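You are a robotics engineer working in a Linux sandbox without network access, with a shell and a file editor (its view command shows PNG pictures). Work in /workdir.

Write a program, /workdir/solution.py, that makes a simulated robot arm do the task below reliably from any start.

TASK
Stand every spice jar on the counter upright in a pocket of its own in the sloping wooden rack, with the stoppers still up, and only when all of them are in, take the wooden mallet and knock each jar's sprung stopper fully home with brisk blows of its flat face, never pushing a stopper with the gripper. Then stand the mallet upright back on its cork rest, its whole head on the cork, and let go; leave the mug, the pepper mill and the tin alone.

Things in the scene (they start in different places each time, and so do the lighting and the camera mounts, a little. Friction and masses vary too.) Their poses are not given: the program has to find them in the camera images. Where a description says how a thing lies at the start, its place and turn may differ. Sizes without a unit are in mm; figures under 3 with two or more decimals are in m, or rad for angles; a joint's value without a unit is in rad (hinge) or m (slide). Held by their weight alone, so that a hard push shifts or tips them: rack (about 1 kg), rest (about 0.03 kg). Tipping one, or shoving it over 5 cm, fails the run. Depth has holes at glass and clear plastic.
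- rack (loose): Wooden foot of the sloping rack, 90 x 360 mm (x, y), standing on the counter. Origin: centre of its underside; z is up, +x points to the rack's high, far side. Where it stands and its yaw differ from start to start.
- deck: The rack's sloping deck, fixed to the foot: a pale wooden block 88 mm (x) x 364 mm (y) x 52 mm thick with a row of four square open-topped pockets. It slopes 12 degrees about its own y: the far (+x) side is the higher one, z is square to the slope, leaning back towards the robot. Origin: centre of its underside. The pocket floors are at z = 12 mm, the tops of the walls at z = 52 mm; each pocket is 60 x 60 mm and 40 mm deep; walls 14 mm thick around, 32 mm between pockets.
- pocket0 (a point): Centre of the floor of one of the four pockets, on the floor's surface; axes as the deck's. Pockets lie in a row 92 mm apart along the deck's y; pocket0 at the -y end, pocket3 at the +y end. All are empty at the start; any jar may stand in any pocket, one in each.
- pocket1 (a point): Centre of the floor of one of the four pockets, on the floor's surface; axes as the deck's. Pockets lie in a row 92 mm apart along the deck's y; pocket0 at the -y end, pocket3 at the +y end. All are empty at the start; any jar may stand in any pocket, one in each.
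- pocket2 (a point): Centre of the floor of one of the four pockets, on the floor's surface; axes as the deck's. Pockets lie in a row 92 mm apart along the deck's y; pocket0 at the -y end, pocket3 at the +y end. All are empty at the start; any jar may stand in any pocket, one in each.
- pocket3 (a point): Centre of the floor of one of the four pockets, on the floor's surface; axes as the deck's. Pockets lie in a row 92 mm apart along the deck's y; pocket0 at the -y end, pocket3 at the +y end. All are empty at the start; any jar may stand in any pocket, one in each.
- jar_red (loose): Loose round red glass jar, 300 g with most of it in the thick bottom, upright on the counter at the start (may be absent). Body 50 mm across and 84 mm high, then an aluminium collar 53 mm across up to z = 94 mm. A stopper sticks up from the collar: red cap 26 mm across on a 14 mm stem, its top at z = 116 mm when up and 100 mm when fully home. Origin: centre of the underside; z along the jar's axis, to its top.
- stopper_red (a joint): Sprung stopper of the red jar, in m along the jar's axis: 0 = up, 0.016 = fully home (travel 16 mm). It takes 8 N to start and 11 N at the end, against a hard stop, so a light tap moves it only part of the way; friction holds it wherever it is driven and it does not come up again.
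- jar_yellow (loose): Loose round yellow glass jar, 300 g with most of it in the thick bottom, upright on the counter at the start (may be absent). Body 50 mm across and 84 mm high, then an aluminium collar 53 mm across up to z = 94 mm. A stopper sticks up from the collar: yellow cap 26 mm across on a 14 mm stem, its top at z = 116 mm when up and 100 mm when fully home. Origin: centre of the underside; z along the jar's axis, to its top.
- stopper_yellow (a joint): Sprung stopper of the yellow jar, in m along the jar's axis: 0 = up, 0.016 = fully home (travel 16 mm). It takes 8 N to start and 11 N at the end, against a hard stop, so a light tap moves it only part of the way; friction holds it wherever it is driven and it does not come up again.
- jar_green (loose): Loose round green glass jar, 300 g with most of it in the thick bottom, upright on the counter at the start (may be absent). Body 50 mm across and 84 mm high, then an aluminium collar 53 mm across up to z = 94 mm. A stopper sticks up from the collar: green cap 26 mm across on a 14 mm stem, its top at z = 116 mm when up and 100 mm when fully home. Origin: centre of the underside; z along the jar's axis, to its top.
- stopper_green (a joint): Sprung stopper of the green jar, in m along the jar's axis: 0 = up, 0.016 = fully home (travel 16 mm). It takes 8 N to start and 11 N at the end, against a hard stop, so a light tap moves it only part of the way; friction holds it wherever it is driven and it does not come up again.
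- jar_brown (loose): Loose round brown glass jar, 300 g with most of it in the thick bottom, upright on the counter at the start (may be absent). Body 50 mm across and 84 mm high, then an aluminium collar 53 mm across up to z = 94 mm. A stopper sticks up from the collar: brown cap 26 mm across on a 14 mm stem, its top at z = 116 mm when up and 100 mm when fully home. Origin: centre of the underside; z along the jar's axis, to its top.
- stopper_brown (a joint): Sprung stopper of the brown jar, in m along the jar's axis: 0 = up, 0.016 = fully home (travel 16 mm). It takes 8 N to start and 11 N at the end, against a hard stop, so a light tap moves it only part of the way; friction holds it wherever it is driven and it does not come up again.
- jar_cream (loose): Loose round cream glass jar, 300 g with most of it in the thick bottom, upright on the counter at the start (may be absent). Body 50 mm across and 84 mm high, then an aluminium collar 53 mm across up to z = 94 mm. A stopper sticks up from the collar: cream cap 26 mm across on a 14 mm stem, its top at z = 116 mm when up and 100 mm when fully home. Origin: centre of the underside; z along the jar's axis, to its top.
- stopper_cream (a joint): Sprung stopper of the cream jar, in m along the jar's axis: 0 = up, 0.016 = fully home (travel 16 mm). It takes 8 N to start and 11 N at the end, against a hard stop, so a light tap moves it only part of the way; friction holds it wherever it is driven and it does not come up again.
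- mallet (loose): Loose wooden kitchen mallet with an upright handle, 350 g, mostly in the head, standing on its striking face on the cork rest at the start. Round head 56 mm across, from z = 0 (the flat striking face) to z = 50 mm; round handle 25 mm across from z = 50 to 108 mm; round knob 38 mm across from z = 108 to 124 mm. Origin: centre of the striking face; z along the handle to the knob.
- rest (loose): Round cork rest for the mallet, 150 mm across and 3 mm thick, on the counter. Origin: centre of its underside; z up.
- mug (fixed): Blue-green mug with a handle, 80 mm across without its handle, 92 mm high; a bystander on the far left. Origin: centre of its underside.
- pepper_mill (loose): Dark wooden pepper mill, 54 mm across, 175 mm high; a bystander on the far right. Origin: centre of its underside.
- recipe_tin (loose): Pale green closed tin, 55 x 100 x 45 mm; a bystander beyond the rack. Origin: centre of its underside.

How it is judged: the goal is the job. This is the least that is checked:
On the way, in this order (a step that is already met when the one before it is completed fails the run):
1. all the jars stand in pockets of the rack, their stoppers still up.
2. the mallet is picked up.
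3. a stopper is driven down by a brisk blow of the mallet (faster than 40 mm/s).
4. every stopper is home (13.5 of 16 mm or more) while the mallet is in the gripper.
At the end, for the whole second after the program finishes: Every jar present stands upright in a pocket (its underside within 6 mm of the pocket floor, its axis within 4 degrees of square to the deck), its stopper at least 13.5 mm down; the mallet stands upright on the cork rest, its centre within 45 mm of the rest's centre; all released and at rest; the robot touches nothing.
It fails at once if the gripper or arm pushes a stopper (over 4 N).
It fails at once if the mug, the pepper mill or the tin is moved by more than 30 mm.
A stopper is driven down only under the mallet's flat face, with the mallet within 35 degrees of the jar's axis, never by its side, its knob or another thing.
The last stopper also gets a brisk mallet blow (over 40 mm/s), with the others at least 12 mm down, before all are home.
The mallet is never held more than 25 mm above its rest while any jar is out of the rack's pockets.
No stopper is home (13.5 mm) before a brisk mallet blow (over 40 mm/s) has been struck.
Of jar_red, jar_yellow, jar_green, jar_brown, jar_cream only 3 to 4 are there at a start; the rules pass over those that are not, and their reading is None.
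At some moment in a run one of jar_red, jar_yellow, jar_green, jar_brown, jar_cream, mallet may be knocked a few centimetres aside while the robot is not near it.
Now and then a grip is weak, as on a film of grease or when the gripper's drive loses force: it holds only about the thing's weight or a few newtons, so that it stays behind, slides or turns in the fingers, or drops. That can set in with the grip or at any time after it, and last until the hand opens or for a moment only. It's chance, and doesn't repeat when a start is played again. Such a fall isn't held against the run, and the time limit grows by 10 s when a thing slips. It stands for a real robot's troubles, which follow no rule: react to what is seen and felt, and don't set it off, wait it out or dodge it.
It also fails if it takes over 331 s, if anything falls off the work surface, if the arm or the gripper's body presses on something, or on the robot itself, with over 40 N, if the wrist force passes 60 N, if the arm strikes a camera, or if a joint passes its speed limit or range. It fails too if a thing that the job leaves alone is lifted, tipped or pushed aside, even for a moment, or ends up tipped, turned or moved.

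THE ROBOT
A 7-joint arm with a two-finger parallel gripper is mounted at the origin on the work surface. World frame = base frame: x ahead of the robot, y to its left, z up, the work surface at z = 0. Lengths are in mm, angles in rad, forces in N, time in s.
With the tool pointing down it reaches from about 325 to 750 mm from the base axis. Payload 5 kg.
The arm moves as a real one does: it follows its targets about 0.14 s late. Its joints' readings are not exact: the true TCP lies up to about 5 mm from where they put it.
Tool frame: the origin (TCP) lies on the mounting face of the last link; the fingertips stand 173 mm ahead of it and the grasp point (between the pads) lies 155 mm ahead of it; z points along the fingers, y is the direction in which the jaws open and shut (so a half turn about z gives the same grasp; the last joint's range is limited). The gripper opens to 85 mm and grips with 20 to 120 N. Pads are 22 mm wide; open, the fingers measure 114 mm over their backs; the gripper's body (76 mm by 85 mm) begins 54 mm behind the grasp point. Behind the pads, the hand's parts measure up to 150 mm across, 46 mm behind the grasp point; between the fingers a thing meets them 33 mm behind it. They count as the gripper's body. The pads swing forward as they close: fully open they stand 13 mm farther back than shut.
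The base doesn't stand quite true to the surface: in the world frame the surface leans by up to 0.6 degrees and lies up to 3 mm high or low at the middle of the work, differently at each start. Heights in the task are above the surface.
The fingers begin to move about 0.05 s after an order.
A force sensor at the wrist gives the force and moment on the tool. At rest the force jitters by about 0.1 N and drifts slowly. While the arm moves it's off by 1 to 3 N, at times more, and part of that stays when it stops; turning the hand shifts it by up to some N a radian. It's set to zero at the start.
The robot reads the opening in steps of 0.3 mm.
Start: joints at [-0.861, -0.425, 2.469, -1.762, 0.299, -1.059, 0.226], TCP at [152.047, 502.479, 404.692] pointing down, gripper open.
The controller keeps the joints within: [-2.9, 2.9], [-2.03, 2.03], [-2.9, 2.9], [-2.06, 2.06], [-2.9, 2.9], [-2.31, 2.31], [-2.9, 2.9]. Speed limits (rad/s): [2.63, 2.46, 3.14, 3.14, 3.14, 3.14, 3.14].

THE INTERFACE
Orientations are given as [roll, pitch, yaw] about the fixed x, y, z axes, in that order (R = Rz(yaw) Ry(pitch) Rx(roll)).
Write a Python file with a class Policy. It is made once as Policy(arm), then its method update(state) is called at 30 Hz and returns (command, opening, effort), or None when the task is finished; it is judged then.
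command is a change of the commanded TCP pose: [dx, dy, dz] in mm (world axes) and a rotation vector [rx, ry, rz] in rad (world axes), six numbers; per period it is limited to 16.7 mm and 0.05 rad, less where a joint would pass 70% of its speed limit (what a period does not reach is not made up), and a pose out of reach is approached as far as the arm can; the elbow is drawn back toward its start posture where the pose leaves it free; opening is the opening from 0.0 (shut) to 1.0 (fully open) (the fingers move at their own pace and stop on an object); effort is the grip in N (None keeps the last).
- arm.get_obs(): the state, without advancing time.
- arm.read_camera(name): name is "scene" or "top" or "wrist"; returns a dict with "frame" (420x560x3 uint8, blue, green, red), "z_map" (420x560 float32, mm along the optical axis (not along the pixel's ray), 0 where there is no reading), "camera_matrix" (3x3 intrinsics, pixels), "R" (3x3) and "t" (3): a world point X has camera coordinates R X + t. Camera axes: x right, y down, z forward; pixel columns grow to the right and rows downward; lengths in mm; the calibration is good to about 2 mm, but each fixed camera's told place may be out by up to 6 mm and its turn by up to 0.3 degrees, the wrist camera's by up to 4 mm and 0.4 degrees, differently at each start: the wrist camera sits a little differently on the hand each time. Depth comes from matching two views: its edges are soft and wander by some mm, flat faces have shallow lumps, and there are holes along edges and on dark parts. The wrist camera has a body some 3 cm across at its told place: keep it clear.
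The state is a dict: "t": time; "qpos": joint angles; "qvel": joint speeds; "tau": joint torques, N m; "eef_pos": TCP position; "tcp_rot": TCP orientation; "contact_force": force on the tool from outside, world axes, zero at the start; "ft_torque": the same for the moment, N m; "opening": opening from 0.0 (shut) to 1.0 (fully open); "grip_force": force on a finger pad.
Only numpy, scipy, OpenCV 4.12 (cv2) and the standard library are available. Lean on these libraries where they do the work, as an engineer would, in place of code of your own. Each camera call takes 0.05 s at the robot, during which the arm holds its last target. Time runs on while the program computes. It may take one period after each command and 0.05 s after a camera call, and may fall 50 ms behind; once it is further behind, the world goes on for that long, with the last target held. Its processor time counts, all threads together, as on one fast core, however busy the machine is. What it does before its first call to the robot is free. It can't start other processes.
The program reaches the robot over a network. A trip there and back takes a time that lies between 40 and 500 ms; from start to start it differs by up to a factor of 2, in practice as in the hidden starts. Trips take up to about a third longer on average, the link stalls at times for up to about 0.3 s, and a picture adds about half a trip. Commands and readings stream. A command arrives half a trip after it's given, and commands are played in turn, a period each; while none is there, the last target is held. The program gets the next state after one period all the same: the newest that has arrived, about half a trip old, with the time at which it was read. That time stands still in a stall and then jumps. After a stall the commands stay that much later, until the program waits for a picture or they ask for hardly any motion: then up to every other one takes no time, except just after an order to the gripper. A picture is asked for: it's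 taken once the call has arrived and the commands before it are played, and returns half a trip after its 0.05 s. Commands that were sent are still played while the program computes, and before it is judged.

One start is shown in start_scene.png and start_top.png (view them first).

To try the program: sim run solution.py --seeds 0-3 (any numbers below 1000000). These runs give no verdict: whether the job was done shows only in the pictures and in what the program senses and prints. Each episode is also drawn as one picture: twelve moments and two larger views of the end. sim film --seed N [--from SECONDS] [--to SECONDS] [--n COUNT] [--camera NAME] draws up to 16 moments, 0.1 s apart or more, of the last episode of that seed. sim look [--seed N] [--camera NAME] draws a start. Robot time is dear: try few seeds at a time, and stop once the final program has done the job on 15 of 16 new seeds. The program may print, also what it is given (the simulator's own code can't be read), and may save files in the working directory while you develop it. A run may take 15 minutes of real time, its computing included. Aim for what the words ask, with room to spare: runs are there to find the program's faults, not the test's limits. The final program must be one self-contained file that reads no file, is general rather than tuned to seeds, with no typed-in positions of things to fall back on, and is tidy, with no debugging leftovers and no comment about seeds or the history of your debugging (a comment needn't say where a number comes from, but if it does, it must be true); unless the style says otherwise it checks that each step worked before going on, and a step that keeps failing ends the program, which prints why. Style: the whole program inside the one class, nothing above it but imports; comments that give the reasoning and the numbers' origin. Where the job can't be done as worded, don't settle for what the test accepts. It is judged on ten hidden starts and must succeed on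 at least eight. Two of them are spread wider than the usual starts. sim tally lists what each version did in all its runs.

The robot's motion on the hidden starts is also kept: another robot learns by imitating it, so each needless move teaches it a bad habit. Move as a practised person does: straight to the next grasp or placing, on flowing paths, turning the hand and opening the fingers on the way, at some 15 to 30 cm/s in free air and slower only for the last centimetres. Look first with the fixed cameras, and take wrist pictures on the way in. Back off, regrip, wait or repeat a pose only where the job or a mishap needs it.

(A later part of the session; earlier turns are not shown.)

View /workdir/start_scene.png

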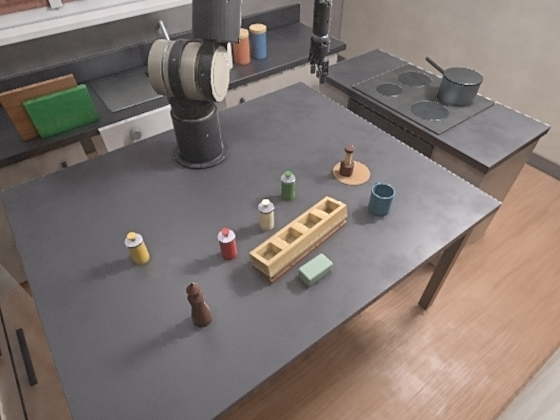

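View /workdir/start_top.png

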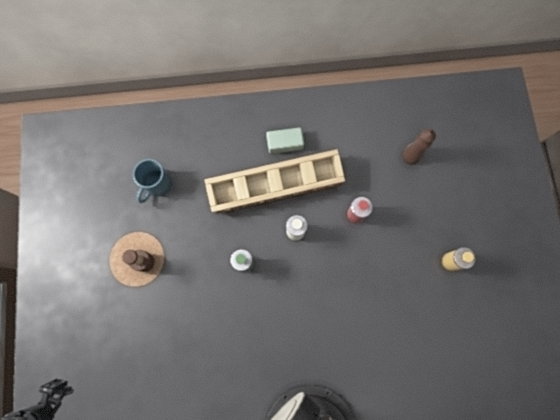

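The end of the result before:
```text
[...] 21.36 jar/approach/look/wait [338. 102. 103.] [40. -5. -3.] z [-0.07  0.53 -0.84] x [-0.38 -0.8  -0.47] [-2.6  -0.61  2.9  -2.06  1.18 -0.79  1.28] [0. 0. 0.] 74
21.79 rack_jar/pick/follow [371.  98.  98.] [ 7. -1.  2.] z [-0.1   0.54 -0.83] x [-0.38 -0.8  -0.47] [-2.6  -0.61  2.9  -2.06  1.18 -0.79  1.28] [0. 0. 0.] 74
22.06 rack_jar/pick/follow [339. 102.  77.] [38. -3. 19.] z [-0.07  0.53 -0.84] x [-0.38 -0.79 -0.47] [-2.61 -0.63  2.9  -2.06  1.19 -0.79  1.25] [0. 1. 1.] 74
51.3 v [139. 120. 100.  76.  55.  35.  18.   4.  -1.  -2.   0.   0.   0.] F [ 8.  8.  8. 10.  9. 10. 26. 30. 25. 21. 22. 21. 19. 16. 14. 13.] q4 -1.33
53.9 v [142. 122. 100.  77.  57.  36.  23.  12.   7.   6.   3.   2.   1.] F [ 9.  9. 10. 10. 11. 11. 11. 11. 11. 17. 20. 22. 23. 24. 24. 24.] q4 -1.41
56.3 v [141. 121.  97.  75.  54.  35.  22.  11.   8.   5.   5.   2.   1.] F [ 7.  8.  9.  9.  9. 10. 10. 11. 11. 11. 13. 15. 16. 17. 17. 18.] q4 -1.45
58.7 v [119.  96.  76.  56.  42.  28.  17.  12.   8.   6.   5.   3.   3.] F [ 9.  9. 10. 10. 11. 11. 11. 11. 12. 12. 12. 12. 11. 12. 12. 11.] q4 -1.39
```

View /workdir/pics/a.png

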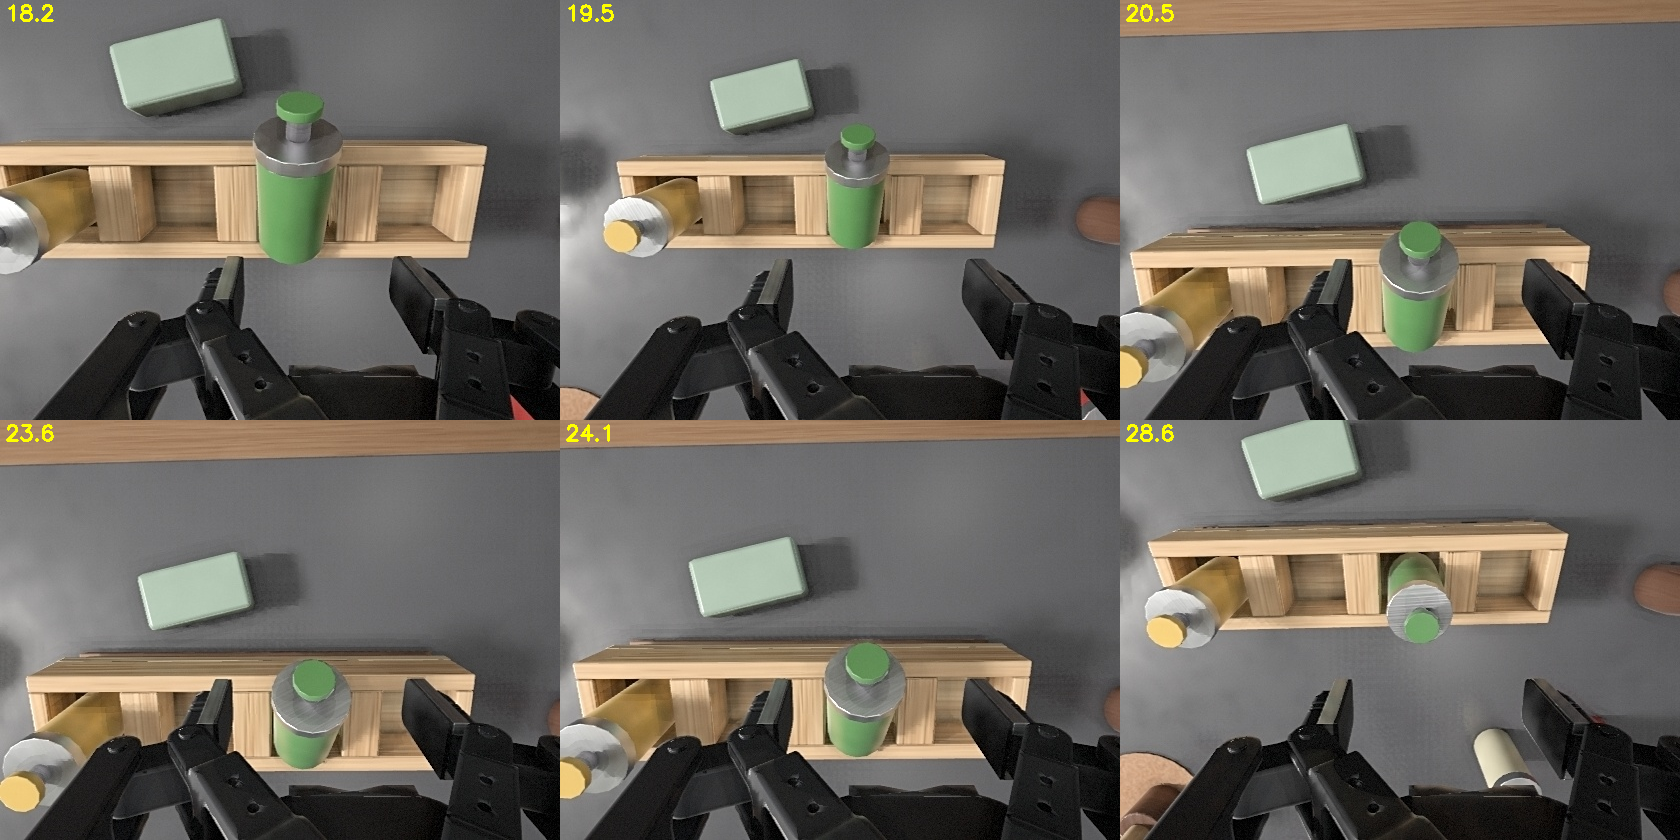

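```bash
cd /workdir; PYTHONPATH=dev python3 - <<'E'
from ed import *
import ed
between("    # Shapes from the task","    # The deck and the cork",'''    # Shapes from the task, as stacked cylinders (radius, bottom, top). `flat` is the part
    # whose top shows below the topmost disc; `sink` is how far that disc may be driven in.
    # A hold is (height on the axis, width there). A jar is held by its collar, which leaves
    # its stopper 8 mm short of the 33 mm at which it would meet the hand. The mallet is held
    # by its knob, since the knob leaves the pads no room on the handle. `heavy_end` is only
    # for turning a fallen thing round. The efforts are modest, so that in a collision the
    # thing slides in the fingers (at about 1.1 times the grip) before the wrist is at 60 N.
    JAR = SimpleNamespace(
        name="jar", parts=np.array([(25, 0, 84), (26.5, 84, 94), (7, 94, 110), (13, 110, 116)]),
        flat=1, sink=16.0, height=116.0, top_end=(91.0, 53.0), heavy_end=(28.0, 50.0), effort=32.0)
    MALLET = SimpleNamespace(
        name="mallet", parts=np.array([(28.0, 0, 50), (12.5, 50, 108), (19, 108, 124)]),
        flat=0, sink=0.0, height=124.0, top_end=(113.0, 38.0), heavy_end=(25.0, 56.0), effort=40.0)
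    PLAY = 21.0     # the fingers come in this much wider than the thing

''')
rep('''    class Mishap(Exception):''','''    class NoGrasp(Failure):
        """There is no safe way to grasp a thing as it lies now."""

    class Mishap(Exception):''')
between("    def _job(self)","    def _all_home",'''    def _job(self):
        self._calibrate_wrist_camera()
        self._survey()
        for _ in range(self.TRIES):
            while loose := [jar for jar in self.jars if jar.pocket is None]:
                jar = min(loose, key=lambda j: (j.put_off, np.linalg.norm(j.base - self.pos)))
                try:
                    yield from self._rack_jar(jar)
                except self.NoGrasp:
                    # There may be room once the other jars are out of the way.
                    jar.put_off += 1
                    if jar.put_off > 2:
                        raise
            grasp = yield from self._approach(self.mallet)
            if self._jars_seen_in_rack():
                break
        else:
            raise self.Failure("the jars do not stay in the rack")
        yield from self._use_mallet(grasp)
        print(f"Done: {len(self.jars)} jars racked, their stoppers home, the mallet on its rest.")

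    def _rack_jar(self, jar):
        """Brings one jar into a pocket, from wherever it stands, lies or falls."""
        for _ in range(self.TRIES):
            try:
                grasp = yield from self._approach(jar)
                if jar.pocket is None:
                    yield from self._pick(jar, grasp)
                    if not (self._stands(jar) and (yield from self._put_in_pocket(self._pocket_for(jar)))):
                        yield from self._put_on_counter(on_cork=False)
            except self.Mishap as reason:
                yield from self._recover(jar, reason)
            if jar.pocket is not None:
                return
        raise self.Failure("a jar could not be brought into the rack")

    def _use_mallet(self, grasp):
        """Strikes all stoppers and returns the mallet. A bad grip is renewed on the rest."""
        mallet = self.mallet
        for _ in range(self.TRIES):
            try:
                yield from self._pick(mallet, grasp)
                upright = self._stands(mallet)
                if upright and not self._all_home():
                    yield from self._strike_all()
                yield from self._put_on_counter(on_cork=upright)
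                if upright and self._all_home() and (yield from self._mallet_seen_on_cork()):
                    return
            except self.Mishap as reason:
                yield from self._recover(mallet, reason)
                if self._all_home() and self._mallet_is_on_cork():
                    return
            grasp = yield from self._approach(mallet)
        raise self.Failure("the stoppers could not be struck home and the mallet put back")

''')
rep("TRIES = 6","TRIES = 8")
between("    def _approach","    def _pick",'''    def _approach(self, thing):
        """Goes to just above the thing, finds it exactly, and returns the pose to grasp it in."""
        refused = []
        rot = self._plan_grasp(thing, refused)
        for _ in range(self.TRIES):
            expected = self._grip_point(thing)
            above = expected + self.LOOK_BACK * self.UP
            yield from self._travel(above, rot, opening=thing.hold[1] + self.PLAY)
            view = yield from self._look()
            if np.linalg.norm(self.pos - above) > 12:
                refused.append(rot)     # the arm could not take this pose
            if not self._locate(thing, view):
                yield from self._search(thing)
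                expected = None
            if thing.pocket is not None:
                return None
            point = self._grip_point(thing)
            # The pads must lie flat on the thing: the jaw direction is squared to its axis.
            squared = self._turn_onto(rot[:, 1], rot[:, 1] - (rot[:, 1] @ thing.axis) * thing.axis) @ rot
            if (expected is None or (refused and refused[-1] is rot) or not self._grasp_fits(thing, squared)
                    or self._pose_cost(point[None], squared[None], thing)[0] == np.inf):
                rot = self._plan_grasp(thing, refused)
            # A standing thing stays put; a lying one may still be rolling.
            elif np.linalg.norm(point - expected) < (90 if self._stands(thing) else 5):
                return point, squared
            else:
                rot = squared
        raise self.NoGrasp(f"no safe grasp of the {thing.kind.name} was found")

    def _grip_point(self, thing):
        return thing.base + thing.hold[0] * thing.axis

    def _grasp_fits(self, thing, rot):
        """Whether this rotation suits the thing's hold, now that the thing has been seen again."""
        lean = self._angle(-rot[:, 2], thing.axis)
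        if thing.hold is thing.kind.heavy_end:
            return lean > np.radians(70)
        return lean < (np.radians(42) if self._stands(thing) else self.STANDING_LEAN)

    def _plan_grasp(self, thing, refused):
        """Chooses the hold, and returns the hand's rotation that has room and is easiest on the joints.

        The jaws may take any direction across the thing's axis, and the hand may lean about
        that direction. A little lean keeps the arm off its limits at things near the base or
        far to the right. A fallen thing needs about 45 degrees, so that the hand is no flatter
        when it is stood up; if that cannot be had, it is first turned round by its heavy end.
        """
        kind = thing.kind
        if self._stands(thing):
            # Without spin, the hand faces as it will at the rack.
            square, spins = self._hand_along(self.rack.rot[:, 0], thing.axis), np.arange(-120, 121, 15)
            choices = [(kind.top_end, (0, 7, 14, 21, 28, 35), 0.0)]
        else:
            # Without spin, the jaws are level.
            square, spins = self._hand_along(self.UP, thing.axis), (-20, -10, 0, 10, 20, 160, 170, 180, 190, 200)
            choices = [(kind.top_end, (-60, -50, -40, -20, 0, 20, 40, 50, 60), 0.0),
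                       (kind.heavy_end, (-135, -120, -105, -90, -75, 75, 90, 105, 120, 135), 3.0)]
        best = np.inf, None, None
        for thing.hold, leans, extra in choices:
            spin, lean = np.radians(list(itertools.product(spins, leans))).T
            rots = square @ Rotation.from_euler("ZY", np.c_[spin, -lean]).as_matrix()
            keep = rots[:, 2, 2] < -np.cos(np.radians(53))
            for rot in refused:
                keep &= np.sum(rots * rot, axis=(1, 2)) < 1 + 2 * np.cos(0.2)
            if not keep.any():
                continue
            rots, spin, lean = rots[keep], spin[keep], lean[keep]
            cost = extra + self._pose_cost(np.tile(self._grip_point(thing), (len(rots), 1)), rots, thing)
            if self._stands(thing):
                cost += 3 * lean + 6 * lean ** 2 + 0.6 * np.abs(spin)
            elif thing.hold is kind.top_end:
                cost += 1.5 * np.abs(lean)
            if cost.min() < best[0]:
                best = cost.min(), thing.hold, rots[np.argmin(cost)]
        if best[0] == np.inf:
            thing.hold = kind.top_end
            raise self.NoGrasp(f"the {kind.name} lies where the hand has no room or cannot reach")
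        thing.hold = best[1]
        return best[2]

    def _pose_cost(self, points, rots, thing):
        """How hard each pose at this thing is on the joints and how tight; infinite if impossible."""
        room = self._clearance(points, rots, thing.hold[1] + self.PLAY, thing)
        # Obstacles may be known to only 10 mm, so room is sought up to 20 mm.
        cost = self._joint_cost(points, rots) + 0.25 * np.maximum(20 - room[:, :-1].min(axis=1), 0)
        return np.where(room.min(axis=1) > 0, cost + 0.5 * np.maximum(5 - room.min(axis=1), 0), np.inf)

''')
rep("    LOOK_BACK = 75.0 ","    STANDING_LEAN = np.radians(66)  # the flattest hand that can stand a thing on the counter\n    LOOK_BACK = 75.0 ")
rep("        kind = thing.kind\n        # Any shift","        width = thing.hold[1]\n        # Any shift")
rep("while self.opening > kind.width - 9:","while self.opening > width - 9:")
rep("self.opening > kind.width + 8","self.opening > width + 8")
rep("self.pos[2] + 7, kind.effort if self._stands(thing) else 110.0","self.pos[2] + 7, thing.kind.effort if self._stands(thing) else 100.0")
rep("self.exit = self.UP, 15.0 if thing.base[2] < 15 else 50.0","self.exit = self.UP, 50.0 if thing.base[2] > 15 else 15.0")
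rep("# From a pocket or from the rack's rim it must first rise well clear.","# A thing that has fallen may be wedged somewhere, and must first rise well clear.")
between("    def _put_in_pocket","    # ------",'''    def _put_in_pocket(self, k):
        jar = self.held

        def goal(view):
            if view is not None:
                self._fit_rack(view)
            return self._pocket_floor(k), self.rack.rot[:, 2]

        normal = self.rack.rot[:, 2]
        like = self._plan_at_rack([self._pocket_floor(k) + h * normal for h in (0, 65)])
        if not (yield from self._put_down(goal, like, normal, self.POCKET_DEPTH + 25)):
            return False
        jar.pocket = k
        return True

    def _put_on_counter(self, on_cork):
        """Stands the held thing on the cork or on a free spot; lays it there if it is held too flat."""
        thing = self.held
        lying = self._angle(self.in_hand[1], -self.UP) > self.STANDING_LEAN + 0.1
        spot, heading, like = self._plan_on_counter(self.cork[None] if on_cork else self._free_spots(), lying)

        def goal(view):
            if on_cork and view is not None:
                self._find_cork(view)
            return self._resting_pose(self.cork if on_cork else spot, heading, on_cork * self.CORK_THICKNESS)

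        if not (yield from self._put_down(goal, like, self.UP, 35)):
            raise self.Failure(f"the {thing.kind.name} could not be put down on the counter")

    def _resting_pose(self, spot, heading, rise=0.0):
        """Base and axis of the held thing standing on a spot, or lying on it along a heading."""
        floor = np.r_[spot, self.table @ np.r_[spot, 1] + rise]
        if heading is None:
            return floor, self._unit(np.r_[-self.table[:2], 1])
        kind = self.held.kind
        return floor + (kind.parts[:, 0].max() + 2) * self.UP - kind.height / 2 * heading, heading

    def _free_spots(self):
        """Places on the counter near the hand, within easy reach, with the most room around."""
        grid = np.array(list(itertools.product(range(280, 650, 35), range(-350, 530, 35))), float)
        grid = grid[(np.abs(np.hypot(*grid.T) - 510) < 90) & (grid[:, 1] > -0.6 * grid[:, 0])]
        obstacles = np.vstack([self._obstacles(self.held), [*self.cork, self.CORK_RADIUS - 25, 0]])
        room = (np.linalg.norm(grid[:, None] - obstacles[:, :2], axis=2) - obstacles[:, 2]).min(axis=1)
        score = 12 * np.minimum(room, 95) - np.linalg.norm(grid - self.pos[:2], axis=1)
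        return grid[np.argsort(-score)[:16:3]]

    def _plan_on_counter(self, spots, lying):
        """The spot, heading and hand's rotation with which the held thing is most easily put down.

        A thing that is laid down is also to lie so that it can be stood up with the next grasp.
        """
        thing = self.held
        axis = self.rot @ self.in_hand[1]
        axis = self._unit(axis * [1, 1, 0]) if lying else self.UP
        level = self._carry_pose(np.zeros(3), axis, self.rot)[1]
        yaws = Rotation.from_euler("z", np.radians(np.arange(-180, 180, 20))).as_matrix()
        options = [(spot, yaw @ axis if lying else None, yaw @ level) for spot in spots for yaw in yaws]
        poses = [self._resting_pose(spot, heading) for spot, heading, _ in options]
        rots = np.array([option[2] for option in options])
        cost = self._pose_cost(np.array([pose[0] for pose in poses]) - rots @ self.in_hand[0], rots, thing)
        if lying:
            points = np.array([base + thing.kind.top_end[0] * axis for base, axis in poses])
            rots = np.array([self._hand_along(self.UP, self._unit(axis + self.UP)) for _, axis in poses])
            cost += np.minimum(self._pose_cost(points, rots, thing), self._pose_cost(points, rots * [-1, -1, 1], thing))
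        if cost.min() == np.inf:
            raise self.Failure(f"there is no place within reach to put the {thing.kind.name} down")
        return options[np.argmin(cost)]

    def _put_down(self, goal, like, up, hover):
        """Carries the held thing to `hover` above its goal, looks, lowers it and lets go.

        `goal(view)` gives the base and axis wanted, refined by the picture if there is one.
        Returns False, still holding the thing, if it keeps meeting something on the way down.
        """
        base, axis = goal(None)
        rot = self._carry_pose(base, axis, like)[1]
        for attempt in range(3):
            yield from self._travel(base + hover * up - rot @ self.in_hand[0], rot)
            view = yield from self._look()
            yield from self._measure_held(view)
            base, axis = goal(view)
            askew = self._angle(rot @ self.in_hand[1], axis)
            if askew < 0.06 or attempt == 0:
                rot = self._carry_pose(base, axis, rot)[1]
                if askew >= 0.06:
                    continue    # it has turned in the fingers: see whether it follows the hand
                askew = 0.0
            # The arm is stiff (up to 19 N/mm), so the thing is let go just short of touching.
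            reach = 26 if abs(axis @ up) > 0.5 else 100
            end = base + (0.8 + reach * np.sin(askew)) * up - rot @ self.in_hand[0]
            above = end + (hover - 17) * up
            path = np.vstack([self._bezier(self.pos, self.pos, above + 6 * up, above), end])
            if (yield from self._follow(path, rot, turn=(0, 0.3), speed=90, taper=(12, 4.0), guard=12)):
                yield from self._settle(1.5)
            if (self.pos - end) @ up < 5:
                yield from self._release(base, axis, up)
                return True
            self.exit = up, max(5.0, hover - (self.pos - end) @ up - 10)
        return False

    def _release(self, base, axis, up):
        thing, self.held = self.held, None
        thing.base, thing.axis = base, axis
        self.opening = thing.hold[1] + self.PLAY
        for _ in range(30):
            yield from self._wait(self.DT)
            if self.state["opening"] * self.JAW > thing.hold[1] + 3:
                break
        # Straight back until the fingertips are past the top of the thing.
        self.exit = up, thing.kind.height - thing.kind.top_end[0] + 20

    def _recover(self, thing, reason):
        """Opens the hand and, unless the thing has only stayed behind, seeks where it fell."""
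        print(f"The {thing.kind.name} {reason} at {self.state['t']:.1f} s; going for it again.")
        self.held, self.opening = None, thing.hold[1] + self.PLAY
        hand = self._measured_pose()[0]
        if hand[2] > self.pos[2] + 3:
            yield from self._halt()     # do not follow it down with empty fingers
        if np.linalg.norm(hand - self._grip_point(thing)) < 55:
            yield from self._wait(0.1)
            self.exit = self.UP, max(0.0, self._grip_point(thing)[2] + 50 - self.pos[2])
        else:
            thing.base, thing.axis = np.r_[hand[:2], 0.0], self.UP
            yield from self._wait(0.6)  # the time it takes to fall and topple
            yield from self._search(thing)

''')
rep("            yield from self._measure_held(view)\n","            self._measure_held(view)\n")
between("    def _mallet_seen_on_cork","    # ------",'''    def _mallet_seen_on_cork(self):
        """Draws the hand back from the released mallet and checks it with a picture."""
        yield from self._travel(self.pos + self.LOOK_BACK * self.UP, self.rot)
        return self._locate(self.mallet, (yield from self._look())) and self._mallet_is_on_cork()

    def _mallet_is_on_cork(self):
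        """Upright, with its whole head (28 mm in radius) on the cork and 12 mm to spare."""
        mallet = self.mallet
        return (self._angle(mallet.axis, self.UP) < 0.06 and mallet.base[2] < 15
                and np.linalg.norm(mallet.base[:2] - self.cork) < self.CORK_RADIUS - 40)

''')
rep('''        if thing is not self.mallet:
            thing.pocket = self._pocket_holding(thing)
''','''        if thing is self.mallet:
            self._find_cork(view)
        else:
            thing.pocket = self._pocket_holding(thing)
''')
between("        self.mallet, *self.jars = [","        apart = ",'''        kinds = [self.MALLET] + [self.JAR] * (len(peaks) - 1)
        self.mallet, *self.jars = [
            SimpleNamespace(kind=kind, base=np.r_[peak, 0.0], axis=self.UP, hold=kind.top_end,
                            pocket=None, sunk=0.0, put_off=0) for kind, peak in zip(kinds, peaks)]
''')
rep("self._fit_rack(view, 10)","self._fit_rack(view, fine=False)")
rep("def _fit_rack(self, view, tolerance):","def _fit_rack(self, view, fine=True):")
rep("        centre, rot = self.rack.centre, self.rack.rot\n","        tolerance = 3.5 if fine else 10.0   # how far from the plane a point of the rim may seem\n        centre, rot = self.rack.centre, self.rack.rot\n")
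rep("if tolerance < 5:   #","if fine:    #")
rep("if len(rim) < 150:","if len(rim) < 150 or np.ptp(rim[:, 0]) < 60 or np.ptp(rim[:, 1]) < 80:")
rep("< kind.grip_height + 15\n            fit = self._fit_body(view.points[near], kind, [(base, axis), (view.pos - kind.grip_height * self.UP, self.UP)])","< kind.top_end[0] + 15\n            near &= self._unexplained(view, self.held, 6, ceiling=np.inf)\n            fit = self._fit_body(view.points[near], kind, [(base, axis), (view.pos - self.held.hold[0] * self.UP, self.UP)])")
rep("def _unexplained(self, view, thing, margin):","def _unexplained(self, view, thing, margin, ceiling=215.0):")
rep("(view.heights > 14) & (view.heights < 215)","(view.heights > 14) & (view.heights < ceiling)")
rep('''            near_bystander = np.linalg.norm(self.bystanders[:, :2] - top[:2], axis=1) < 20
            if not (self.bystanders[near_bystander, 3] > 110).any():
''','''            if not self._at_bystander(top):
''')
rep('''            if fit := self._fit_body(points, thing.kind, [(middle - 50 * axis, axis) for axis in axes]):
                return fit
        return None
''','''            fit = self._fit_body(points, thing.kind, [(middle - 50 * axis, axis) for axis in axes])
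            if fit is not None and not self._at_bystander(fit[0] + 100 * fit[1]):
                return fit
        return None

    def _at_bystander(self, point):
        """Whether this point lies in the mug or the pepper mill, which could pass for a jar."""
        near = np.linalg.norm(self.bystanders[:, :2] - point[:2], axis=1) < 18
        return (self.bystanders[near, 3] > max(point[2] - 10, 70)).any()
''')
between("    def _search","    # ------",'''    def _search(self, thing):
        """Seeks a lost thing: from where the hand is, then where the fixed cameras see a new heap."""
        rot = self._hand_along(self.rack.rot[:, 0], self.UP)
        for attempt in range(5):
            view = yield from self._look()
            self._fit_rack(view)    # the fall may have shifted it
            if self._locate(thing, view):
                return
            self.exit = self.UP, np.clip(230 - self.pos[2], 0, 45)
            if attempt == 2:
                yield from self._travel(*self.start_pose)   # out of the fixed cameras' way
            for name in ("top", "scene") if attempt % 2 == 0 else ("scene", "top"):
                view = self._view(name)
                heaps = self._blobs(view, self._unexplained(view, thing, 26, 150) & (view.heights > 25), 45)
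                if heaps:
                    thing.base, thing.axis = np.r_[view.points[heaps[0], :2].mean(axis=0), 0.0], self.UP
                    break
            # The wrist camera sees best somewhat ahead of the fingers. The place is kept to
            # distances and bearings that a hand pointing down reaches with ease.
            x, y = thing.base[:2] - 40 * rot[:2, 0]
            reach, bearing = np.clip(np.hypot(x, y), 460, 670), max(np.arctan2(y, x), -0.6)
            yield from self._travel(np.array([reach * np.cos(bearing), reach * np.sin(bearing), 280 + 15 * attempt]), rot)
        raise self.Failure(f"the {thing.kind.name} cannot be found")

''')
rep("def _travel(self, goal, rot, opening=None, ignore=None):","def _travel(self, goal, rot, opening=None):")
rep("self.opening, ignore or self.held,","self.opening, self.held,")
rep("        return travel + 5 * strain + 20 * now + 30 * np.linalg.norm(error, axis=1)","""        # By swinging the elbow, the controller still gets to a pose a little past a limit.
        possible = (now < 0.24) & (strain < 0.5) & (np.linalg.norm(error, axis=1) < 0.02)
        return np.where(possible, travel + 5 * strain + 20 * now, np.inf)""")
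rep("or a straight wrist (where joints would have to race), and for not getting there.","or a straight wrist (where joints would have to race); it is infinite out of reach.")
rep("self.held.kind.width - 6.5","self.held.hold[1] - 6.5")
rep("        return rots[np.argmin(cost.reshape(len(bases), -1).max(axis=0) + 1.2 * np.abs(spins))]","        return rots[np.argmin(np.minimum(cost, 50).reshape(len(bases), -1).sum(axis=0) / len(bases) + 1.2 * np.abs(spins))]")
save()
s=open('dev/wrap.py').read()
s=s.replace("def _fit_rack(s,v,tol):","def _fit_rack(s,v,fine=True):").replace("_fit_rack(v,tol)","_fit_rack(v,fine)")
s+='''    def _plan_grasp(s,t,ref):
        R=super()._plan_grasp(t,ref);a=57.3*s._angle(-R[:,2],t.axis)
        if a>25 or not s._stands(t):s.say('plan',t.hold,round(a),R[:,2],R[:,0],len(ref))
        return R
'''
open('dev/wrap.py','w').write(s)
E
grep -n "\.ready\|grip_height\|\.width" solution.py
cd dev; cat > cover.py <<'E'
from off import *
d=pickle.load(open('../data/s2_883.pkl','rb'));p=Policy(Arm(d));p._calibrate_wrist_camera();p._survey()
L,_=load('../data/r219082_8200.pkl');p.state=[l[1] for l in L if l[1]['t']>12.9][0];p.pos,p.rot=p._measured_pose()
j=p.jars[0];p.jars=[j];p.mallet.base=np.array([0,900,0.])
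print('standing lean');
for x in range(250,700,50):
    row=''
    for y in range(-550,600,50):
        j.base=np.array([x,y,0.]);j.axis=p.UP
        try:R=p._plan_grasp(j,[]);row+='%3d'%round(57.3*p._angle(-R[:,2],p.UP))
        except p.Failure:row+='  X'
    print(x,row)
for x in range(300,850,60):
    row=''
    for y in range(-400,500,160):
        for h in range(0,360,45):
            j.axis=np.array([np.cos(h/57.3),np.sin(h/57.3),0]);j.base=np.array([x,y,25.])-55*j.axis
            try:R=p._plan_grasp(j,[]);row+='T' if j.hold is j.kind.top_end else 'h'
            except p.Failure:row+='.'
        row+=' '
    print(x,row)
E
python3 cover.py
```

```text
standing lean
250   X  X  X  X 35 35 35 35 35 35 35 35 35 35 35 28 28 21 14  7  0  0  0
300   X  X 35 28 35 28 35 28 28 35 35 35 35 28 28 21 21 14  7  7  0  0  0
350   X 35 35 35  0 28 21 21 21 21 28 28 28 21 21 21 14  7  7  0  0  0  0
400   X 35 35 35 35  0  7 14 14 14 14 21 14 14 14 14  7  0  0  0  0  0  0
450   X 35 35 35 28  0  0  7  7  7  7  7  7  7  7  7  0  0  0  0  0  0  0
500   X 35 35 35 28  0  0  0  0  0  0  0  0  0  0  0  0  0  0  0  0  0  0
550  35 35 35 35  0  0  0  0  0  0  0  0  0  0  0  0  0  0  0  0  0  0  0
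600   X  X 35  X  X  X 28  0  0  0  0  0  0  0  0  0  0  0  0  0  0  0 14
650   X  X 35  X  X  X 35  0  0  0  0  0  0  0  0  0  0  0  0  0  0 14 14
300 TTh.hhh. TThhhhhh TThhhh.T TTThhhhT TTThhhhT hhThhhhh 
360 hTh.hhh. TThhhhhh TThhhhhT TTThhhTT hTThhhhT hhTT..hh 
420 hTT.hhhh hThhhhhh TThhhhhh TTThhhTT ThhhhhTT TTTT.hhh 
480 hTThhhhh hTThhhhh hThhhhhh hThhhhTT hThhhhTT ThThhhhT 
540 hhThhhhh hhThhhhh hhThhhhh hhThhTTh hhhThhTh hhhThTTh 
600 hhh.h..h h.ThT.hh hh.TTT.h hh.TTT.h hhTT.Thh hh.TTT.h 
660 ........ .....hhh ....T... ........ ..TT.hhh ...TTT.h 
720 ........ .h..h.hh ........ ........ ...Thhhh ........ 
780 ........ h.hhhhhh ...hhh.. ........ hh.hhhhh ........ 
840 ...T...h h.TTT.hh hhhhhhhh ........ hhhTTTTh ........
```

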